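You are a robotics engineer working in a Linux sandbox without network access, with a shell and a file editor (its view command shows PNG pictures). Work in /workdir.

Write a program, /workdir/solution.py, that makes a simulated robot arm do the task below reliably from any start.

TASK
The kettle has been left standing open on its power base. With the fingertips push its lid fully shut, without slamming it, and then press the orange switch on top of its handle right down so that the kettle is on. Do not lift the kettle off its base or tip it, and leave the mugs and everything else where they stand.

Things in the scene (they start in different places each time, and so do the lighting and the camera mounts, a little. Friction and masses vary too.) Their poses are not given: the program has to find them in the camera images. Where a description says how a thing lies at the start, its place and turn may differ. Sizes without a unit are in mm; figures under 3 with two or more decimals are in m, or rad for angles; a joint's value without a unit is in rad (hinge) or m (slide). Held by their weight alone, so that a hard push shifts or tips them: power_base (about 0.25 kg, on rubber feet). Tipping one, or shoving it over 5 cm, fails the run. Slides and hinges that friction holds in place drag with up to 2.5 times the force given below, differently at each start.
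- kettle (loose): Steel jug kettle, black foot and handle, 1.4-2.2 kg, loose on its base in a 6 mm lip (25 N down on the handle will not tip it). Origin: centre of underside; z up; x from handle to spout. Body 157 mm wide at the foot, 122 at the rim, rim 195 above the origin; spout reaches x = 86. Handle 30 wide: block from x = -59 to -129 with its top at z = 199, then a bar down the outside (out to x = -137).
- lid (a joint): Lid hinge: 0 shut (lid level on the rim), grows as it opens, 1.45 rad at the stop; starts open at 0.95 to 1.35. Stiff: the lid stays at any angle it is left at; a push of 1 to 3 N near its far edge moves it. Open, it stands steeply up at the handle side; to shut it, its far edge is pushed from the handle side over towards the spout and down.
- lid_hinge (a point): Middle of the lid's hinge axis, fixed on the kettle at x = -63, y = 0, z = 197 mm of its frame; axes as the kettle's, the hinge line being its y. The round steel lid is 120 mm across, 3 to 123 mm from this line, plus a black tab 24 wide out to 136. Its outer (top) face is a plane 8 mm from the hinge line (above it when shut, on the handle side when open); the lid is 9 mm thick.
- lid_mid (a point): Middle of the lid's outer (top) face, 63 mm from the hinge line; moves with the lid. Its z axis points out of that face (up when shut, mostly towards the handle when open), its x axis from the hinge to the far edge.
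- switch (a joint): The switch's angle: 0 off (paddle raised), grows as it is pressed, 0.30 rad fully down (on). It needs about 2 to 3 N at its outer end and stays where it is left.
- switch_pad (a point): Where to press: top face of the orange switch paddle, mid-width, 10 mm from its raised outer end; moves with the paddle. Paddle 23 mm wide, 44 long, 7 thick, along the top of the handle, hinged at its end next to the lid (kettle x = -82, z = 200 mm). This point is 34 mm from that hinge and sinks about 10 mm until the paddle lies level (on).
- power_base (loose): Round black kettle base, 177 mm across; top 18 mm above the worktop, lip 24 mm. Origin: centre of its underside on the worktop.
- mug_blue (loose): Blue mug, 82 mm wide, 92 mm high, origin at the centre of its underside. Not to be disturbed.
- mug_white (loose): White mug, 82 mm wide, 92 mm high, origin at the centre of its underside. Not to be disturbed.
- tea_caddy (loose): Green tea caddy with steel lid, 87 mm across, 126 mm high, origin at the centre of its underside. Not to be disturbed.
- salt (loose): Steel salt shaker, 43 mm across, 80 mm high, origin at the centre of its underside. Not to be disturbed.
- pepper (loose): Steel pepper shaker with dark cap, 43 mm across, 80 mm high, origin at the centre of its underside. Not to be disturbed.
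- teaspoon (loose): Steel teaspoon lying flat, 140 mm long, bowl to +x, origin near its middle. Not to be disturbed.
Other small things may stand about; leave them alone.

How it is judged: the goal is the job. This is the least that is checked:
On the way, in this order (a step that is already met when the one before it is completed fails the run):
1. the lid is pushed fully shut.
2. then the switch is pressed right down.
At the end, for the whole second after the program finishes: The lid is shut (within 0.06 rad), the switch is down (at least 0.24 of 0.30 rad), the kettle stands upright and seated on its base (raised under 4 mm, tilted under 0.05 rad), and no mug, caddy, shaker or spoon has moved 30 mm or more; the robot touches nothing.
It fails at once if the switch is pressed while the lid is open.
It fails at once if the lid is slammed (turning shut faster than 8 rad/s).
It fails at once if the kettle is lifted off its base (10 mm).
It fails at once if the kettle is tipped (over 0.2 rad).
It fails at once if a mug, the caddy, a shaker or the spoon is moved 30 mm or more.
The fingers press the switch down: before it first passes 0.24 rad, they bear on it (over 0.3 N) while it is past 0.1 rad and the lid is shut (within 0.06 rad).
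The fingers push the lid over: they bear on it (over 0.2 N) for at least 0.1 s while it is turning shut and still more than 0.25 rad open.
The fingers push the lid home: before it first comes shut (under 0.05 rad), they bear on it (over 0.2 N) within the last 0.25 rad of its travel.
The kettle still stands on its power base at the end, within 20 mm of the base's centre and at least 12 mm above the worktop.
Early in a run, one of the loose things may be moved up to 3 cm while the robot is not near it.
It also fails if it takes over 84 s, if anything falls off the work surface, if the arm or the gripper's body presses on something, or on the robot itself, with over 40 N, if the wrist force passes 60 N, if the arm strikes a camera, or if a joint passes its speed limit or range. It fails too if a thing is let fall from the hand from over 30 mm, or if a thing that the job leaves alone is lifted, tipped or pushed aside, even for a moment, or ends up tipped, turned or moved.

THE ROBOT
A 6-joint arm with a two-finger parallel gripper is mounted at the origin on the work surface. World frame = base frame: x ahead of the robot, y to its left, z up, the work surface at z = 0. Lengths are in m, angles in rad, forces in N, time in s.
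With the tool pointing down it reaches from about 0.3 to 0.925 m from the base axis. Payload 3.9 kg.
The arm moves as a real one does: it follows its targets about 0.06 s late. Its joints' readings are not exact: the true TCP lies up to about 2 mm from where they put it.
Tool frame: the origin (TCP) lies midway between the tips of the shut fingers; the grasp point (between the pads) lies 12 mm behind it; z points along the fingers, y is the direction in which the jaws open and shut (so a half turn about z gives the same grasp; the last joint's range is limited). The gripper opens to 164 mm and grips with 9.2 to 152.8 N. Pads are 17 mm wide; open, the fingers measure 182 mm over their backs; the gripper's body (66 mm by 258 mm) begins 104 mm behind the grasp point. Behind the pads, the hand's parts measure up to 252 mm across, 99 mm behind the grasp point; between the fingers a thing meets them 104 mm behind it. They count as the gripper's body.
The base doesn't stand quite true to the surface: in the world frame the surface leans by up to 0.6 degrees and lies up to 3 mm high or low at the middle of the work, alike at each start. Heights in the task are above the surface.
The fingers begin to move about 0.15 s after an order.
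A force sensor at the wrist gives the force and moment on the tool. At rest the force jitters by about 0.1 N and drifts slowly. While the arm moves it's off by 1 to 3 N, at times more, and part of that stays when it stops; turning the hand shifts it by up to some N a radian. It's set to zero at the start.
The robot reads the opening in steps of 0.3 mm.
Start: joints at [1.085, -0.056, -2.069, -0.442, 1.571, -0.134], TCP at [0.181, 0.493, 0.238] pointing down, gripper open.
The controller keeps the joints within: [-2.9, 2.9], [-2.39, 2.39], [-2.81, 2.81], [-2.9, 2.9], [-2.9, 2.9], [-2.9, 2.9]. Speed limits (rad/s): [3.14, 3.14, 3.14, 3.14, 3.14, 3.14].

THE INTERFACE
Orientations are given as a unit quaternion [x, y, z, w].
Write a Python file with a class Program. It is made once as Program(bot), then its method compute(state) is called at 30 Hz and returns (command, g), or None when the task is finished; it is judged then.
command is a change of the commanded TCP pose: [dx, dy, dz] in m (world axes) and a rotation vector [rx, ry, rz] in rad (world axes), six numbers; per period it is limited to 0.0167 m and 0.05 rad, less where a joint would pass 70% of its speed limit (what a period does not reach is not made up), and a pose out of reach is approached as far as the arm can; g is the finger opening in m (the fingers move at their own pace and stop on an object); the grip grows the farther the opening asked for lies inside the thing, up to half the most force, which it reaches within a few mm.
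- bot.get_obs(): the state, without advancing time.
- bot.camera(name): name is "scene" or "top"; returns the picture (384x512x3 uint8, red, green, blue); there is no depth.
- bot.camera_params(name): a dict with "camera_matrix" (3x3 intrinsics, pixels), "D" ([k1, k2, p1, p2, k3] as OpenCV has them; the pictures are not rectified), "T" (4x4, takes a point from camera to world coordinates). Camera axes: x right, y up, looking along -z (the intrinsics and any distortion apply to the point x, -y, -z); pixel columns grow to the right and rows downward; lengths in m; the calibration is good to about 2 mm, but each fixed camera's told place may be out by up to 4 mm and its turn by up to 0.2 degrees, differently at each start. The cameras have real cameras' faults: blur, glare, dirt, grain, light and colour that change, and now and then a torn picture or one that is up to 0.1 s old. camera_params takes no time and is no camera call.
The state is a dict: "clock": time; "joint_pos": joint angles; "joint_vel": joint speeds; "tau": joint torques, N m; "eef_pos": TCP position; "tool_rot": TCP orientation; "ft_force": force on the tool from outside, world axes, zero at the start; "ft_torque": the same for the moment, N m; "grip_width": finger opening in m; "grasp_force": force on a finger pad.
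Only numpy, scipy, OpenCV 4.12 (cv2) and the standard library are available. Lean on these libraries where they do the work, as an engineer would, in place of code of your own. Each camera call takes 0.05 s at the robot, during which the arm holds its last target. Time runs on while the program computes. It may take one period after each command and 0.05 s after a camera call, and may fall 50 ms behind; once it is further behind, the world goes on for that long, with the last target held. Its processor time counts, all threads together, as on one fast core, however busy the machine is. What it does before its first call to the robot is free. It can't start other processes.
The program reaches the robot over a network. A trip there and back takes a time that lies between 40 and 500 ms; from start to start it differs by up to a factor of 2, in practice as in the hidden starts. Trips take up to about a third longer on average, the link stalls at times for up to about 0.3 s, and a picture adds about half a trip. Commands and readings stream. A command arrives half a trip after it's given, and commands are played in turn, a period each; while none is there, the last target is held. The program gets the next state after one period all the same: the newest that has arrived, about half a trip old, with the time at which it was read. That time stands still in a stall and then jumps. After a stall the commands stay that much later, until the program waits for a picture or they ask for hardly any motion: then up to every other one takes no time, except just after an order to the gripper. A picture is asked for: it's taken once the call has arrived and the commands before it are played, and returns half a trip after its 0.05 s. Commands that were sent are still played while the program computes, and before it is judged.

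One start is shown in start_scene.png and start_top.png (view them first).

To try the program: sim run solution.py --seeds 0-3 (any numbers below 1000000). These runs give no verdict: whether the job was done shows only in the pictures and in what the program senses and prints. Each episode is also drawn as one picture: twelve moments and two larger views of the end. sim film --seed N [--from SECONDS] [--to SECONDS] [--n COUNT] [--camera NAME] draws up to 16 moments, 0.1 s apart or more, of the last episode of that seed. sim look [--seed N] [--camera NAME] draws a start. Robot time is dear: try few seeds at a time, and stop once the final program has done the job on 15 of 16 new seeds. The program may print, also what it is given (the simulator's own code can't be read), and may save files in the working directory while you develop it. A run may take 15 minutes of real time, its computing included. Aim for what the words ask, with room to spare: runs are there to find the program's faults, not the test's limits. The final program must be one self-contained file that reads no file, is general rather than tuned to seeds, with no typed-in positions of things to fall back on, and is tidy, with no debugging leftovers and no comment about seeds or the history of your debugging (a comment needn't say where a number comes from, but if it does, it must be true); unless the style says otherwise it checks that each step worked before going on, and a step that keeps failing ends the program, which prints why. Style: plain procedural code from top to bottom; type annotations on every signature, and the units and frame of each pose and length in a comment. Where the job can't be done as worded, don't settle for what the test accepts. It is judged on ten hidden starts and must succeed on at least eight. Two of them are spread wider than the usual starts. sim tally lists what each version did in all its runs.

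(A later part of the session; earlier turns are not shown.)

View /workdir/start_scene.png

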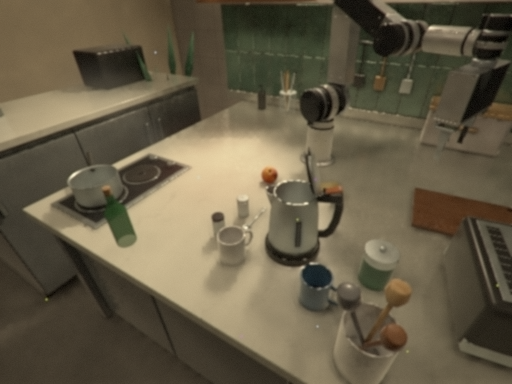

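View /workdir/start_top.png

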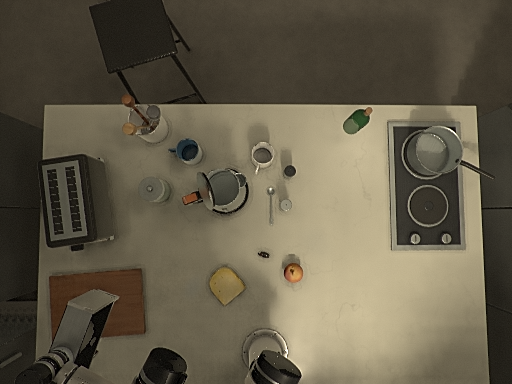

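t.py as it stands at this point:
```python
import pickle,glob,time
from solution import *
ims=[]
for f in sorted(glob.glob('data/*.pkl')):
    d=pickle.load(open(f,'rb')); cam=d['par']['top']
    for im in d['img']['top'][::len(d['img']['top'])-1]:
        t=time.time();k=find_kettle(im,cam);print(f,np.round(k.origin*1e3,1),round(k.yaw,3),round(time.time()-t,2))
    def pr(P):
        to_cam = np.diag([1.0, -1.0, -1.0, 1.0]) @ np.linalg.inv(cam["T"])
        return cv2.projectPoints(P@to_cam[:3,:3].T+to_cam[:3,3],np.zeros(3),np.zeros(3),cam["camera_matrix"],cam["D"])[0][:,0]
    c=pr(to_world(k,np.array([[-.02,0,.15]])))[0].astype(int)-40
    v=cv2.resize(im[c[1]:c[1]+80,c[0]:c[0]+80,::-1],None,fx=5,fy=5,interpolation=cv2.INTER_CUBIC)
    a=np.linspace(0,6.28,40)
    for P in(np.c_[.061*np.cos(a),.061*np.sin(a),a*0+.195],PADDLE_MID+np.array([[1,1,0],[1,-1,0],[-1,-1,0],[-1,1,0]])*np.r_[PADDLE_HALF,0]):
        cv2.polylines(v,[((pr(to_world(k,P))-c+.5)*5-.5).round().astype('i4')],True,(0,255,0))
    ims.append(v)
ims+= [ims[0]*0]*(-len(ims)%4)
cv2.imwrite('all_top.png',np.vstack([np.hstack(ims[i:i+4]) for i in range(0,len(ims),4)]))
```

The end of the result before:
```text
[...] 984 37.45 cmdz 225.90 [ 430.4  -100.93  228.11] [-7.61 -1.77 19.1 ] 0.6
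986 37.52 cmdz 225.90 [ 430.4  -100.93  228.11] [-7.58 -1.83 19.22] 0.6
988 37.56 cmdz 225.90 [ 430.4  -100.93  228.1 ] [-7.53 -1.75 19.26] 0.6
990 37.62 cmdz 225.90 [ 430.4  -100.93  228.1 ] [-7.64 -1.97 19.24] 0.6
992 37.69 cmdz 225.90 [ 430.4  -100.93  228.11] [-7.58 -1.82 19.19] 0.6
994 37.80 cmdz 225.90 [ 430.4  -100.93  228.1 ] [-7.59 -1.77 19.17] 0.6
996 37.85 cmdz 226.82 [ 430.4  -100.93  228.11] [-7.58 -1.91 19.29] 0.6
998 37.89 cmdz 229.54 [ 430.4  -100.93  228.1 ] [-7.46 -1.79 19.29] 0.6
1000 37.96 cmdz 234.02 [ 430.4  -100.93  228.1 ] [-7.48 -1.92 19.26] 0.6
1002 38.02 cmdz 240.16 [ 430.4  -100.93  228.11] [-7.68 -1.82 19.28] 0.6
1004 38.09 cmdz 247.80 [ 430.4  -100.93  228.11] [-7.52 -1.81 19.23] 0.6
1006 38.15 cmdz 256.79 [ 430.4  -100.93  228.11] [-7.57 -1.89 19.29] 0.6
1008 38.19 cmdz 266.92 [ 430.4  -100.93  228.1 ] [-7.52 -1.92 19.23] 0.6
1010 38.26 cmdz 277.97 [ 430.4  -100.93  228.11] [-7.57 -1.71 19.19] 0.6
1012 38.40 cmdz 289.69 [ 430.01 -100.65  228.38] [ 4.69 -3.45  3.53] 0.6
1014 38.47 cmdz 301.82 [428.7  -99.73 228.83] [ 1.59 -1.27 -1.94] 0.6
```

```bash
cd /workdir; cat > solution.py <<'E'
"""Shut the kettle's lid with the fingertips, then press its switch down.

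Lengths are in m, angles in rad, forces in N and times in s.
World frame: the robot's base, z up from the worktop.
Kettle frame: origin at the centre of its underside, x from handle to spout, z up.
The fingers stay shut and point down; at the kettle the tool's y axis lies along the lid's hinge.
"""
from typing import Any, Callable, Generator, NamedTuple, Optional

import cv2
import numpy as np
from scipy.ndimage import map_coordinates, maximum_filter
from scipy.optimize import minimize
from scipy.spatial.transform import Rotation

# Power base (m; heights above the worktop).
BASE_RADIUS = 0.0885
BASE_LIP_Z = 0.024
SEAT_Z = 0.018

# Kettle (m, kettle frame).
BODY_MID = np.array([0.0, 0.0, 0.11])
HINGE = np.array([-0.063, 0.0, 0.197])
LID_FACE = 0.008  # from the hinge line to the lid's outer face
PADDLE_MID = np.array([-0.104, 0.0, 0.210])  # middle of the raised paddle's top face
PADDLE_HALF = np.array([0.021, 0.0115])  # its half length and half width, seen from above
SWITCH_DOWN = np.array([-0.114, 0.0, 0.207])  # where the TCP holds the paddle level

# Motion.
PERIOD = 1 / 30  # s
UP = np.array([0.0, 0.0, 1.0])  # world
TIP_HALF = 0.0085  # m, half the fingertip's width along the tool's x axis
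TRAVEL_Z = 0.39  # m, world: the fingertips clear the open lid
SWEEP_FROM = 1.62  # rad of lid angle: behind a lid that stands at its stop
SWEEP_TO = 0.11  # rad of lid angle: short of shut by more than the error in height
FIRM_FORCE = 12.0  # N, more than the lid or the switch drags with
BUMP_FORCE = 20.0  # N, the fingers have met something they should not
ATTEMPTS = 3

Command = tuple[np.ndarray, float]  # change of TCP pose (m, rad; world) and finger opening (m)
Steps = Generator[Command, None, Any]


class StepFailed(Exception):
    """A step did not work; the message says why."""


class Kettle(NamedTuple):
    origin: np.ndarray  # m, world
    yaw: float  # rad about world z, of the kettle's x axis


class Arm:
    """What the steps share: the robot, its newest state and the commanded TCP pose."""

    def __init__(self, bot: Any) -> None:
        self.bot = bot
        self.state = bot.get_obs()
        self.pos = np.array(self.state["eef_pos"])  # m, world
        self.yaw = Rotation.from_quat(self.state["tool_rot"]).as_euler("xyz")[2]  # rad about world z
        self.lookout = (at_height(self.pos, TRAVEL_Z), self.yaw)  # above the start, hiding nothing


# ---------------------------------------------------------------- geometry

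def at_height(pos: np.ndarray, height: float) -> np.ndarray:
    """The point straight above or below pos at that height (m, world)."""
    return np.append(pos[:2], height)


def to_world(kettle: Kettle, points: np.ndarray) -> np.ndarray:
    """Take points (m) from the kettle frame to the world frame."""
    return kettle.origin + Rotation.from_euler("z", kettle.yaw).apply(points)


def tip_on_lid(angle: float) -> np.ndarray:
    """The TCP (m, kettle frame) that holds the lid at this angle (rad).

    The contact starts near the far edge, for leverage, and slides towards the hinge,
    so that its friction holds the kettle down.
    """
    radius = np.interp(angle, [0.0, 1.45], [0.092, 0.110])
    along = np.array([np.cos(angle), 0.0, np.sin(angle)])
    normal = np.array([-np.sin(angle), 0.0, np.cos(angle)])
    return HINGE + radius * along + LID_FACE * normal - [TIP_HALF, 0.0, 0.0]


def hand_yaw(kettle: Kettle) -> float:
    """Of the two tool yaws (rad, world) in line with the kettle, the one far from the wrist's limits."""
    bearing = np.arctan2(kettle.origin[1], kettle.origin[0])
    return kettle.yaw - np.pi * np.round((kettle.yaw - bearing) / np.pi)


def project(points: np.ndarray, cam: dict) -> np.ndarray:
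    """Pixels (n, 2; column, row) of points (..., 3; m, world)."""
    to_cam = np.diag([1.0, -1.0, -1.0, 1.0]) @ np.linalg.inv(cam["T"])
    local = points.reshape(-1, 3) @ to_cam[:3, :3].T + to_cam[:3, 3]
    return cv2.projectPoints(local, np.zeros(3), np.zeros(3), cam["camera_matrix"], cam["D"])[0][:, 0]


def unproject(pixels: np.ndarray, height: float, cam: dict) -> np.ndarray:
    """Where (x, y; m, world) the rays of pixels (column, row) meet the plane z = height."""
    flat = cv2.undistortPoints(pixels[:, None].astype(float), cam["camera_matrix"], cam["D"])[:, 0]
    rays = np.column_stack([flat[:, 0], -flat[:, 1], -np.ones(len(flat))]) @ cam["T"][:3, :3].T
    eye = cam["T"][:3, 3]
    return (eye + rays * (height - eye[2]) / rays[:, 2:])[:, :2]


# ---------------------------------------------------------------- seeing

def sample(image: np.ndarray, points: np.ndarray, cam: dict) -> np.ndarray:
    """Values of a one-channel image where the points (..., 3; m, world) appear in it."""
    values = map_coordinates(image, project(points, cam)[:, ::-1].T, order=1, mode="nearest")
    return values.reshape(points.shape[:-1])


def dark_rings(shade: np.ndarray, cam: dict) -> np.ndarray:
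    """Centres (x, y; m, world) of the places that look most like the power base's black edge."""
    radius = BASE_RADIUS * cam["camera_matrix"][0, 0] / cam["T"][2, 3]  # pixels
    span = np.arange(-int(radius) - 5, int(radius) + 6)
    beyond = np.hypot(*np.meshgrid(span, span)) - radius
    outside, inside = np.exp(-(beyond - 1.5) ** 2 / 2), np.exp(-(beyond + 1.5) ** 2 / 2)
    response = cv2.filter2D(shade, -1, outside / outside.sum() - inside / inside.sum())
    rows, cols = np.nonzero(response == maximum_filter(response, 5))
    best = np.argsort(-response[rows, cols])[:60]
    return unproject(np.column_stack([cols[best], rows[best]]), BASE_LIP_Z / 2, cam)


def ring_contrast(centre: np.ndarray, shade: np.ndarray, cam: dict) -> float:
    """How much darker it is inside than outside the outline of a base at centre (x, y; m, world)."""
    turn = np.linspace(0, 2 * np.pi, 72, endpoint=False)
    outward = np.column_stack([np.cos(turn), np.sin(turn), np.zeros_like(turn)])
    edge = np.append(centre, 0.0) + BASE_RADIUS * outward
    faces_camera = np.sum((cam["T"][:3, 3] - edge) * outward, axis=1) > 0
    edge[:, 2] = np.where(faces_camera, 0.0, BASE_LIP_Z)
    outside, inside = sample(shade, np.stack([edge + 0.004 * outward, edge - 0.004 * outward]), cam)
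    return float(np.tanh((outside - inside) / 0.8).mean())


def paddle_contrast(middles: np.ndarray, centre: np.ndarray, orange: np.ndarray, cam: dict) -> np.ndarray:
    """How much more orange it is inside than outside the outlines of paddles that point at centre.

    middles (..., 2) and centre (2) are x, y in m, world.
    """
    along = centre - middles
    along = along / np.linalg.norm(along, axis=-1, keepdims=True)
    axes = np.stack([along, along[..., ::-1] * [-1, 1]], axis=-2)
    sides = [(u, v) for u in np.linspace(-0.8, 0.8, 6) for v in (-1, 1)]
    ends = [(u, v) for u in (-1, 1) for v in (-0.5, 0, 0.5)]
    outline = np.array(sides + ends)  # in half lengths and half widths
    outward = np.trunc(outline)
    means = []
    for offset in (-0.005, 0.005):
        flat = middles[..., None, :] + (outline * PADDLE_HALF + offset * outward) @ axes
        means.append(sample(orange, np.insert(flat, 2, SEAT_Z + PADDLE_MID[2], axis=-1), cam).mean(-1))
    return means[0] - means[1]


def climb(score: Callable, start: np.ndarray, *args: Any) -> tuple[np.ndarray, float]:
    """The point (x, y; m, world) near start where score(point, *args) peaks, and that peak."""
    simplex = start + np.array([[0.0, 0.0], [0.003, 0.0], [0.0, 0.003]])
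    fit = minimize(lambda point: -score(point, *args), start, method="Nelder-Mead",
                   options={"initial_simplex": simplex, "xatol": 2e-4, "fatol": 1e-3})
    return fit.x, -fit.fun


def find_kettle(picture: np.ndarray, cam: dict) -> Optional[Kettle]:
    """Find, from above, a black ring with an orange paddle at the handle's distance from it."""
    rgb = cv2.GaussianBlur(picture.astype(np.float32) + 1.0, (0, 0), 0.7)
    rgb *= rgb.mean() / rgb.mean(axis=(0, 1))
    grey = rgb.mean(axis=2) + 8.0
    shade = np.log(grey)
    orange = (rgb[..., 0] - rgb[..., 1:].mean(axis=2)) / cv2.blur(grey, (61, 61))

    turn = np.linspace(0, 2 * np.pi, 120, endpoint=False)
    around = -PADDLE_MID[0] * np.column_stack([np.cos(turn), np.sin(turn)])
    candidates = []
    for centre in dark_rings(shade, cam):
        contrasts = paddle_contrast(centre + around, centre, orange, cam)
        merit = ring_contrast(centre, shade, cam) * max(contrasts.max(), 0.0)
        candidates.append((merit, centre, centre + around[contrasts.argmax()]))

    best, best_merit = None, 0.0
    for _, centre, middle in sorted(candidates, key=lambda candidate: -candidate[0])[:4]:
        centre, ring = climb(ring_contrast, centre, shade, cam)
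        middle, paddle = climb(paddle_contrast, middle, centre, orange, cam)
        reach = np.linalg.norm(centre - middle)
        if ring > 0.2 and paddle > 0.12 and abs(reach + PADDLE_MID[0]) < 0.010 and ring * paddle > best_merit:
            forward = (centre - middle) / reach
            origin = np.append(middle - PADDLE_MID[0] * forward, SEAT_Z)
            best, best_merit = Kettle(origin, np.arctan2(forward[1], forward[0])), ring * paddle
    return best


def locate_kettle(bot: Any) -> Kettle:
    """The kettle's pose, once two pictures agree on its origin and its paddle to 3 mm."""
    marks = np.array([np.zeros(3), PADDLE_MID])  # m, kettle frame
    before = None
    for _ in range(6):
        kettle = find_kettle(bot.camera("top"), bot.camera_params("top"))
        if kettle and before and np.abs(to_world(kettle, marks) - to_world(before, marks)).max() < 0.003:
            return kettle
        before = kettle or before
    raise StepFailed("the kettle cannot be made out in the top camera")


def side_view(bot: Any) -> np.ndarray:
    """The scene camera's picture with only its fine detail left, which shadows hardly change."""
    shade = np.log(bot.camera("scene").mean(axis=2, dtype=np.float32) + 8.0)
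    return cv2.GaussianBlur(shade, (0, 0), 1.0) - cv2.GaussianBlur(shade, (0, 0), 4.0)


def has_moved(kettle: Kettle, before: np.ndarray, after: np.ndarray, cam: dict) -> bool:
    """Whether the kettle's body lies more than a pixel apart in two side views."""
    middle = tuple(project(to_world(kettle, BODY_MID), cam)[0])
    size, margin = np.array([56, 72]), 14  # pixels
    body = cv2.getRectSubPix(before, tuple(size), middle)
    window = cv2.getRectSubPix(after, tuple(size + 2 * margin), middle)
    found = cv2.minMaxLoc(cv2.matchTemplate(window, body, cv2.TM_CCOEFF_NORMED))[3]
    return bool(np.abs(np.array(found) - margin).max() > 1)


# ---------------------------------------------------------------- moving

def command(arm: Arm, pos: np.ndarray, yaw: float) -> Command:
    """One period's command that takes the target to pos (m, world) and yaw (rad), fingers shut."""
    change = np.concatenate([pos - arm.pos, (yaw - arm.yaw) * UP])
    arm.pos, arm.yaw = pos, yaw
    return change, 0.0


def eased(seconds: float) -> np.ndarray:
    """Progress (0 to 1) in each period of a move that starts and ends gently."""
    count = max(int(np.ceil(seconds / PERIOD)), 6)
    return (1 - np.cos(np.pi * np.arange(1, count + 1) / count)) / 2


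def swing(arm: Arm, pos: np.ndarray, yaw: float) -> Steps:
    """Go to pos (m, world) and yaw (rad) on an arc about the robot's base."""
    start, end = (np.array([np.hypot(p[0], p[1]), np.arctan2(p[1], p[0]), p[2], turn])
                  for p, turn in ((arm.pos, arm.yaw), (pos, yaw)))
    mean_speeds = [0.18, 0.22 / max(start[0], end[0]), 0.12, 0.85]  # radius, bearing, height, yaw
    for share in eased(np.max(np.abs(end - start) / mean_speeds)):
        radius, bearing, height, turn = start + share * (end - start)
        yield command(arm, np.array([radius * np.cos(bearing), radius * np.sin(bearing), height]), turn)


def settle(arm: Arm) -> Steps:
    """Hold until the readings show the arm at rest on its target."""
    for _ in range(round(3.0 / PERIOD)):
        yield command(arm, arm.pos, arm.yaw)
        on_target = np.linalg.norm(arm.state["eef_pos"] - arm.pos) < 0.002
        if on_target and np.abs(arm.state["joint_vel"]).max() < 0.015:
            return
    raise StepFailed("the arm does not reach its target")


def follow(arm: Arm, path: list[np.ndarray], zero: np.ndarray) -> Steps:
    """Visit one point (m, world) a period; give up on a bump. zero is the unloaded force (N, world)."""
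    for pos in path:
        if np.linalg.norm(arm.state["ft_force"] - zero) > BUMP_FORCE:
            raise StepFailed("the fingers bumped into something")
        yield command(arm, pos, arm.yaw)


def lower(arm: Arm, height: float, speed: float) -> Steps:
    """Go straight down to a height (m, world) at a mean speed (m/s), starting untouched."""
    drop = arm.pos[2] - height
    yield from follow(arm, [arm.pos - share * drop * UP for share in eased(drop / speed)], arm.state["ft_force"])


def rise(arm: Arm) -> Steps:
    """Go straight up to the travel height."""
    yield from swing(arm, at_height(arm.pos, TRAVEL_Z), arm.yaw)


def press_to_stop(arm: Arm, expected: float, tolerance: float, zero: np.ndarray) -> Steps:
    """Press down until a hard stop near the expected height (m, world), and return its height.

    The target never leads the measured TCP by more than a short distance, so the arm's
    springiness bounds the force however late the readings come. zero is the unloaded force (N).
    """
    lead = 0.0016  # m
    mark, since = arm.state["eef_pos"][2], arm.state["clock"]  # the last progress: m, world and s
    while lead < 0.004:
        height, clock = arm.state["eef_pos"][2], arm.state["clock"]
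        if height < expected - tolerance:
            raise StepFailed("the fingers met no stop")
        if height < mark - 0.0002:
            mark, since = height, clock
        elif clock > since + 1.3:
            force = (arm.state["ft_force"] - zero)[2]
            if force > FIRM_FORCE:
                if height > expected + tolerance:
                    raise StepFailed(f"the fingers stopped {1000 * (height - expected):.0f} mm short")
                print(f"stop at z = {1000 * height:.1f} mm, {1000 * expected:.1f} expected, {force:.1f} N")
                return height
            lead, since = lead + 0.0004, clock
        target = np.clip(height - lead, arm.pos[2] - 0.003 * PERIOD, arm.pos[2])
        yield command(arm, at_height(arm.pos, target), arm.yaw)
    raise StepFailed("the arm stalls without pressing on anything")


# ---------------------------------------------------------------- the job

def hover_over(arm: Arm, point: np.ndarray) -> Steps:
    """Locate the kettle, come to rest high over a point (m, kettle frame) and return its pose."""
    yield from swing(arm, *arm.lookout)
    before = side_view(arm.bot)
    kettle = locate_kettle(arm.bot)
    print(f"kettle at {np.round(1000 * kettle.origin[:2])} mm, turned {kettle.yaw:.2f} rad")
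    yield from swing(arm, at_height(to_world(kettle, point), TRAVEL_Z), hand_yaw(kettle))
    yield from settle(arm)
    if has_moved(kettle, before, side_view(arm.bot), arm.bot.camera_params("scene")):
        raise StepFailed("the kettle has moved since it was located")
    return kettle


def shut_lid(arm: Arm) -> Steps:
    """Sweep the lid over, press it home and return the TCP's height on it (m, world)."""
    behind = tip_on_lid(SWEEP_FROM)
    kettle = yield from hover_over(arm, behind)
    yield from lower(arm, to_world(kettle, behind)[2], 0.05)
    yield from settle(arm)
    zero = arm.state["ft_force"]
    angles = SWEEP_FROM + eased(4.5) * (SWEEP_TO - SWEEP_FROM)
    yield from follow(arm, [to_world(kettle, tip_on_lid(angle)) for angle in angles], zero)
    return (yield from press_to_stop(arm, to_world(kettle, tip_on_lid(0.0))[2], 0.008, zero))


def press_switch(arm: Arm, lid_height: float) -> Steps:
    """Press the paddle onto its stop, whose height follows from the shut lid's (m, world)."""
    stop = lid_height + SWITCH_DOWN[2] - tip_on_lid(0.0)[2]
    yield from hover_over(arm, SWITCH_DOWN)
    yield from lower(arm, stop + 0.022, 0.08)
    yield from settle(arm)
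    zero = arm.state["ft_force"]
    yield from lower(arm, stop + 0.005, 0.01)
    yield from press_to_stop(arm, stop, 0.003, zero)


def attempt(arm: Arm, name: str, step: Callable, *args: Any) -> Steps:
    """Run a step until it works, lifting the hand clear after each try, and return its result."""
    for _ in range(ATTEMPTS):
        try:
            result = yield from step(arm, *args)
        except StepFailed as error:
            print(f"{name}: {error}")
            yield from rise(arm)
        else:
            print(f"{name}: done")
            yield from rise(arm)
            return result
    raise StepFailed(f"{name} failed {ATTEMPTS} times")


def run(arm: Arm) -> Steps:
    """The whole job."""
    try:
        yield from rise(arm)
        lid_height = yield from attempt(arm, "shutting the lid", shut_lid)
        yield from attempt(arm, "pressing the switch", press_switch, lid_height)
        yield from settle(arm)
    except StepFailed as error:
        print(f"giving up: {error}")


class Program:
    """Plays the job one command a period."""

    def __init__(self, bot: Any) -> None:
        self.arm = Arm(bot)
        self.steps = run(self.arm)

    def compute(self, state: dict) -> Optional[Command]:
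        self.arm.state = state
        return next(self.steps, None)
E
python3 t.py;  cat solution.py wrap.txt > dev.py; time sim run dev.py --seeds 1-3
```

```text
data/c0_70861.pkl [537.5 -68.9  18. ] 0.284 0.15
data/c0_70861.pkl [537.5 -69.   18. ] 0.283 0.13
data/c1_71246.pkl [597.6 201.8  18. ] 0.99 0.12
data/c1_71246.pkl [597.7 201.8  18. ] 0.989 0.12
data/c2_90136.pkl [604.9  28.8  18. ] -0.931 0.13
data/c2_90136.pkl [604.9  29.   18. ] -0.93 0.12
data/c3_91168.pkl [585.2  27.6  18. ] -0.071 0.12
data/c3_91168.pkl [585.1  27.7  18. ] -0.071 0.12
data/c4_91649.pkl [589.2  72.5  18. ] -0.278 0.11
data/c4_91649.pkl [589.3  72.6  18. ] -0.278 0.12
data/c5_91870.pkl [701.7  22.   18. ] 0.877 0.12
data/c5_91870.pkl [701.7  22.   18. ] 0.877 0.12
data/c6_95302.pkl [551.5  47.6  18. ] 0.52 0.12
data/c6_95302.pkl [551.2  47.8  18. ] 0.522 0.13
data/c7_96728.pkl [457.8  35.4  18. ] -1.494 0.13
data/c7_96728.pkl [457.8  35.4  18. ] -1.494 0.12
data/c8_97589.pkl [594.2  11.1  18. ] 1.055 0.12
data/c8_97589.pkl [594.2  11.2  18. ] 1.058 0.12
data/c9_97786.pkl [528.2 127.9  18. ] -0.171 0.12
data/c9_97786.pkl [528.2 128.3  18. ] -0.167 0.12
seed 1: ran (44.96 s, 0.5 s of it while the program computed)
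  peaks (forces smoothed over 0.04 s; joint_speed as a share of its limit): {'wrist_N': 16.06, 'joint_speed': 0.2}
  printed:
    kettle at [598. 202.] mm, turned 0.99 rad
    stop at z = 224.8 mm, 223.0 expected, 14.1 N
    shutting the lid: done
    kettle at [598. 202.] mm, turned 0.99 rad
    stop at z = 227.3 mm, 226.8 expected, 14.8 N
    pressing the switch: done
    /workdir/logs/19214356.pkl
seed 2: ran (42.5 s, 0.51 s of it while the program computed)
  peaks (forces smoothed over 0.04 s; joint_speed as a share of its limit): {'wrist_N': 17.7, 'joint_speed': 0.23}
  printed:
    kettle at [605.  29.] mm, turned -0.93 rad
    stop at z = 225.5 mm, 223.0 expected, 15.9 N
    shutting the lid: done
    kettle at [604.  29.] mm, turned -0.93 rad
    stop at z = 227.4 mm, 227.5 expected, 12.8 N
    pressing the switch: done
    /workdir/logs/19211945.pkl
seed 3: ran (42.58 s, 0.48 s of it while the program computed)
  peaks (forces smoothed over 0.04 s; joint_speed as a share of its limit): {'wrist_N': 18.98, 'joint_speed': 0.21}
  printed:
    kettle at [585.  28.] mm, turned -0.07 rad
    stop at z = 225.4 mm, 223.0 expected, 17.6 N
    shutting the lid: done
    kettle at [585.  28.] mm, turned -0.07 rad
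    stop at z = 227.7 mm, 227.4 expected, 14.8 N
    pressing the switch: done
    /workdir/logs/19211969.pkl
seed 1 drawn, picture: /workdir/pics/film_14_1.png
seed 2 drawn, picture: /workdir/pics/film_14_2.png
seed 3 drawn, picture: /workdir/pics/film_14_3.png
3 run

real	0m42.746s
user	0m0.028s
sys	0m0.006s
```

View /workdir/pics/film_14_2.png

```bash
cd /workdir; cat > an.py <<'E'
import pickle,sys,numpy as np,cv2
from solution import *
np.set_printoptions(precision=1,suppress=True,linewidth=200)
rows=[]
for f in sys.argv[1:]:
    d=pickle.load(open(f,'rb')); print(f)
    L=d['log']; t=np.array([s['clock'] for s,_,_ in L]); P=np.array([s['eef_pos'] for s,_,_ in L]); F=np.array([s['ft_force'] for s,_,_ in L])
    tops=[p for p in d['pics'] if p[0]=='top']; sc=[p for p in d['pics'] if p[0]=='scene']
    k=find_kettle(tops[1][2],d['par']['top'])
    loc=Rotation.from_euler('z',-k.yaw).apply(P-k.origin); Fl=Rotation.from_euler('z',-k.yaw).apply(F)
    a=np.arctan2(loc[:,2]-.197,loc[:,0]+.0085+.063)-.075
    i0=np.argmax((loc[:,2]<.315)&(np.abs(loc[:,1])<.003)); i0=i0+np.argmax(a[i0:]<1.58); z=Fl[i0-5]
    print(' lid  angle,Fx,Fz',*[ '%.1f:(%.1f,%.1f)'%(A,*(Fl[i0+np.argmax(a[i0:]<A)]-z)[[0,2]]) for A in(1.4,1.3,1.2,1.1,1,.9,.7,.5,.3,.1)])
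    sw=(t>tops[-1][1])&(loc[:,2]<.235); j=np.nonzero(sw)[0]; zb=P[j,2].min()
    print(' switch Fz by height',*['%d:%.1f'%(h,F[j[np.argmax(P[j,2]<zb+h/1e3+1e-5)],2]) for h in(20,16,14,12,10,8,6,4,2,1,0)])
    class B:
        def __init__(s,i):s.i=i
        def camera(s,n):return s.i
    m=tuple(project(to_world(k,BODY_MID),d['par']['scene'])[0])
    for p,q in zip(sc[0::2],sc[1::2]):
        r=cv2.minMaxLoc(cv2.matchTemplate(cv2.getRectSubPix(side_view(B(q[2])),(84,100),m),cv2.getRectSubPix(side_view(B(p[2])),(56,72),m),cv2.TM_CCOEFF_NORMED)); print('  match t=%.1f %.1f'%(p[1],q[1]),round(r[1],2),r[3])
    m=tuple(project(to_world(k,np.array([-.04,0,.19])),d['par']['scene'])[0])
    cr=[cv2.resize(cv2.getRectSubPix(p[2][:,:,::-1].copy(),(90,90),m),None,fx=3.5,fy=3.5,interpolation=cv2.INTER_CUBIC) for p in(sc[0],sc[-3],sc[-1])]
    df=cv2.resize(np.clip(128+2*(tops[-1][2].astype(int)-tops[0][2]),0,255).astype('u1')[90:320,100:400,::-1],(411,315))
    cr=[np.clip(c*(230/np.percentile(c,98)),0,255).astype('u1') for c in cr]
    rows.append(np.hstack(cr+[df]))
cv2.imwrite('an.png',np.vstack(rows))
E
python3 an.py logs/19214356.pkl logs/19211945.pkl logs/19211969.pkl; sim tally
```

View /workdir/an.png

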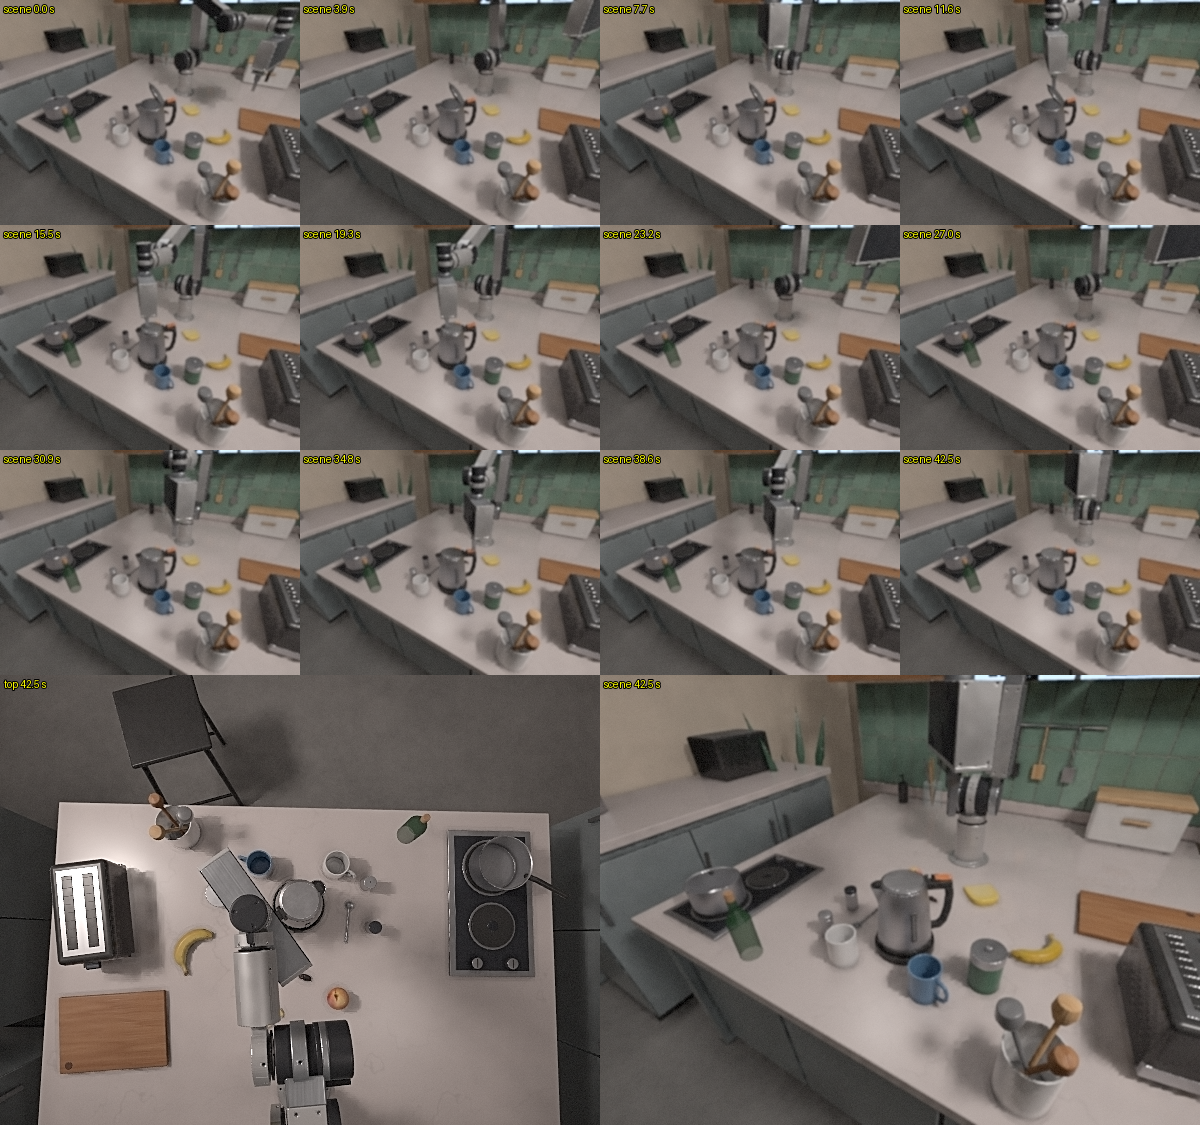

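```text
logs/19214356.pkl
 lid  angle,Fx,Fz 1.4:(-0.3,-0.1) 1.3:(-0.3,-0.5) 1.2:(0.1,0.4) 1.1:(-1.3,2.1) 1.0:(-0.5,2.7) 0.9:(-0.0,2.1) 0.7:(0.9,2.2) 0.5:(0.8,1.8) 0.3:(1.3,2.0) 0.1:(1.0,1.3)
 switch Fz by height 20:0.3 16:0.4 14:0.3 12:0.6 10:5.1 8:5.0 6:4.9 4:5.1 2:4.9 1:4.9 0:14.0
  match t=1.9 8.0 0.98 (14, 14)
  match t=26.1 32.0 0.98 (14, 14)
logs/19211945.pkl
 lid  angle,Fx,Fz 1.4:(-0.2,-0.2) 1.3:(-0.2,-0.0) 1.2:(-0.6,0.5) 1.1:(-0.5,-0.1) 1.0:(-2.2,1.3) 0.9:(-0.4,3.1) 0.7:(0.2,3.1) 0.5:(1.4,3.1) 0.3:(1.5,2.7) 0.1:(2.0,2.3)
 switch Fz by height 20:0.2 16:0.4 14:0.3 12:4.3 10:6.0 8:5.9 6:5.2 4:5.3 2:5.1 1:5.5 0:12.5
  match t=1.9 7.1 1.0 (14, 14)
  match t=24.3 29.4 1.0 (14, 14)
logs/19211969.pkl
 lid  angle,Fx,Fz 1.4:(-0.1,-0.2) 1.3:(0.2,-0.1) 1.2:(-0.2,0.1) 1.1:(-0.1,0.3) 1.0:(-1.4,2.6) 0.9:(0.3,4.3) 0.7:(0.2,3.9) 0.5:(1.4,3.9) 0.3:(1.8,3.5) 0.1:(2.8,3.0)
 switch Fz by height 20:0.3 16:0.3 14:0.4 12:4.7 10:4.4 8:4.2 6:4.4 4:4.3 2:4.4 1:4.3 0:14.6
  match t=1.9 7.3 1.0 (14, 14)
  match t=24.5 29.9 1.0 (14, 14)
version 1, cap.py: 2 runs, on seeds 0-1; peak wrist force 0 N, highest fall 0 mm, largest shift of a thing to be left alone 0 mm
version 2, cap.py: 8 runs, on seeds 2-9; peak wrist force 0 N, highest fall 0 mm, largest shift of a thing to be left alone 0 mm
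version 3, dev.py: 1 runs, on seeds 0; peak wrist force 23 N, highest fall 0 mm, largest shift of a thing to be left alone 0 mm
version 4, dev.py: 3 runs, on seeds 1-3; peak wrist force 19 N, highest fall 0 mm, largest shift of a thing to be left alone 0 mm
The program as it stands hasn't run.
```

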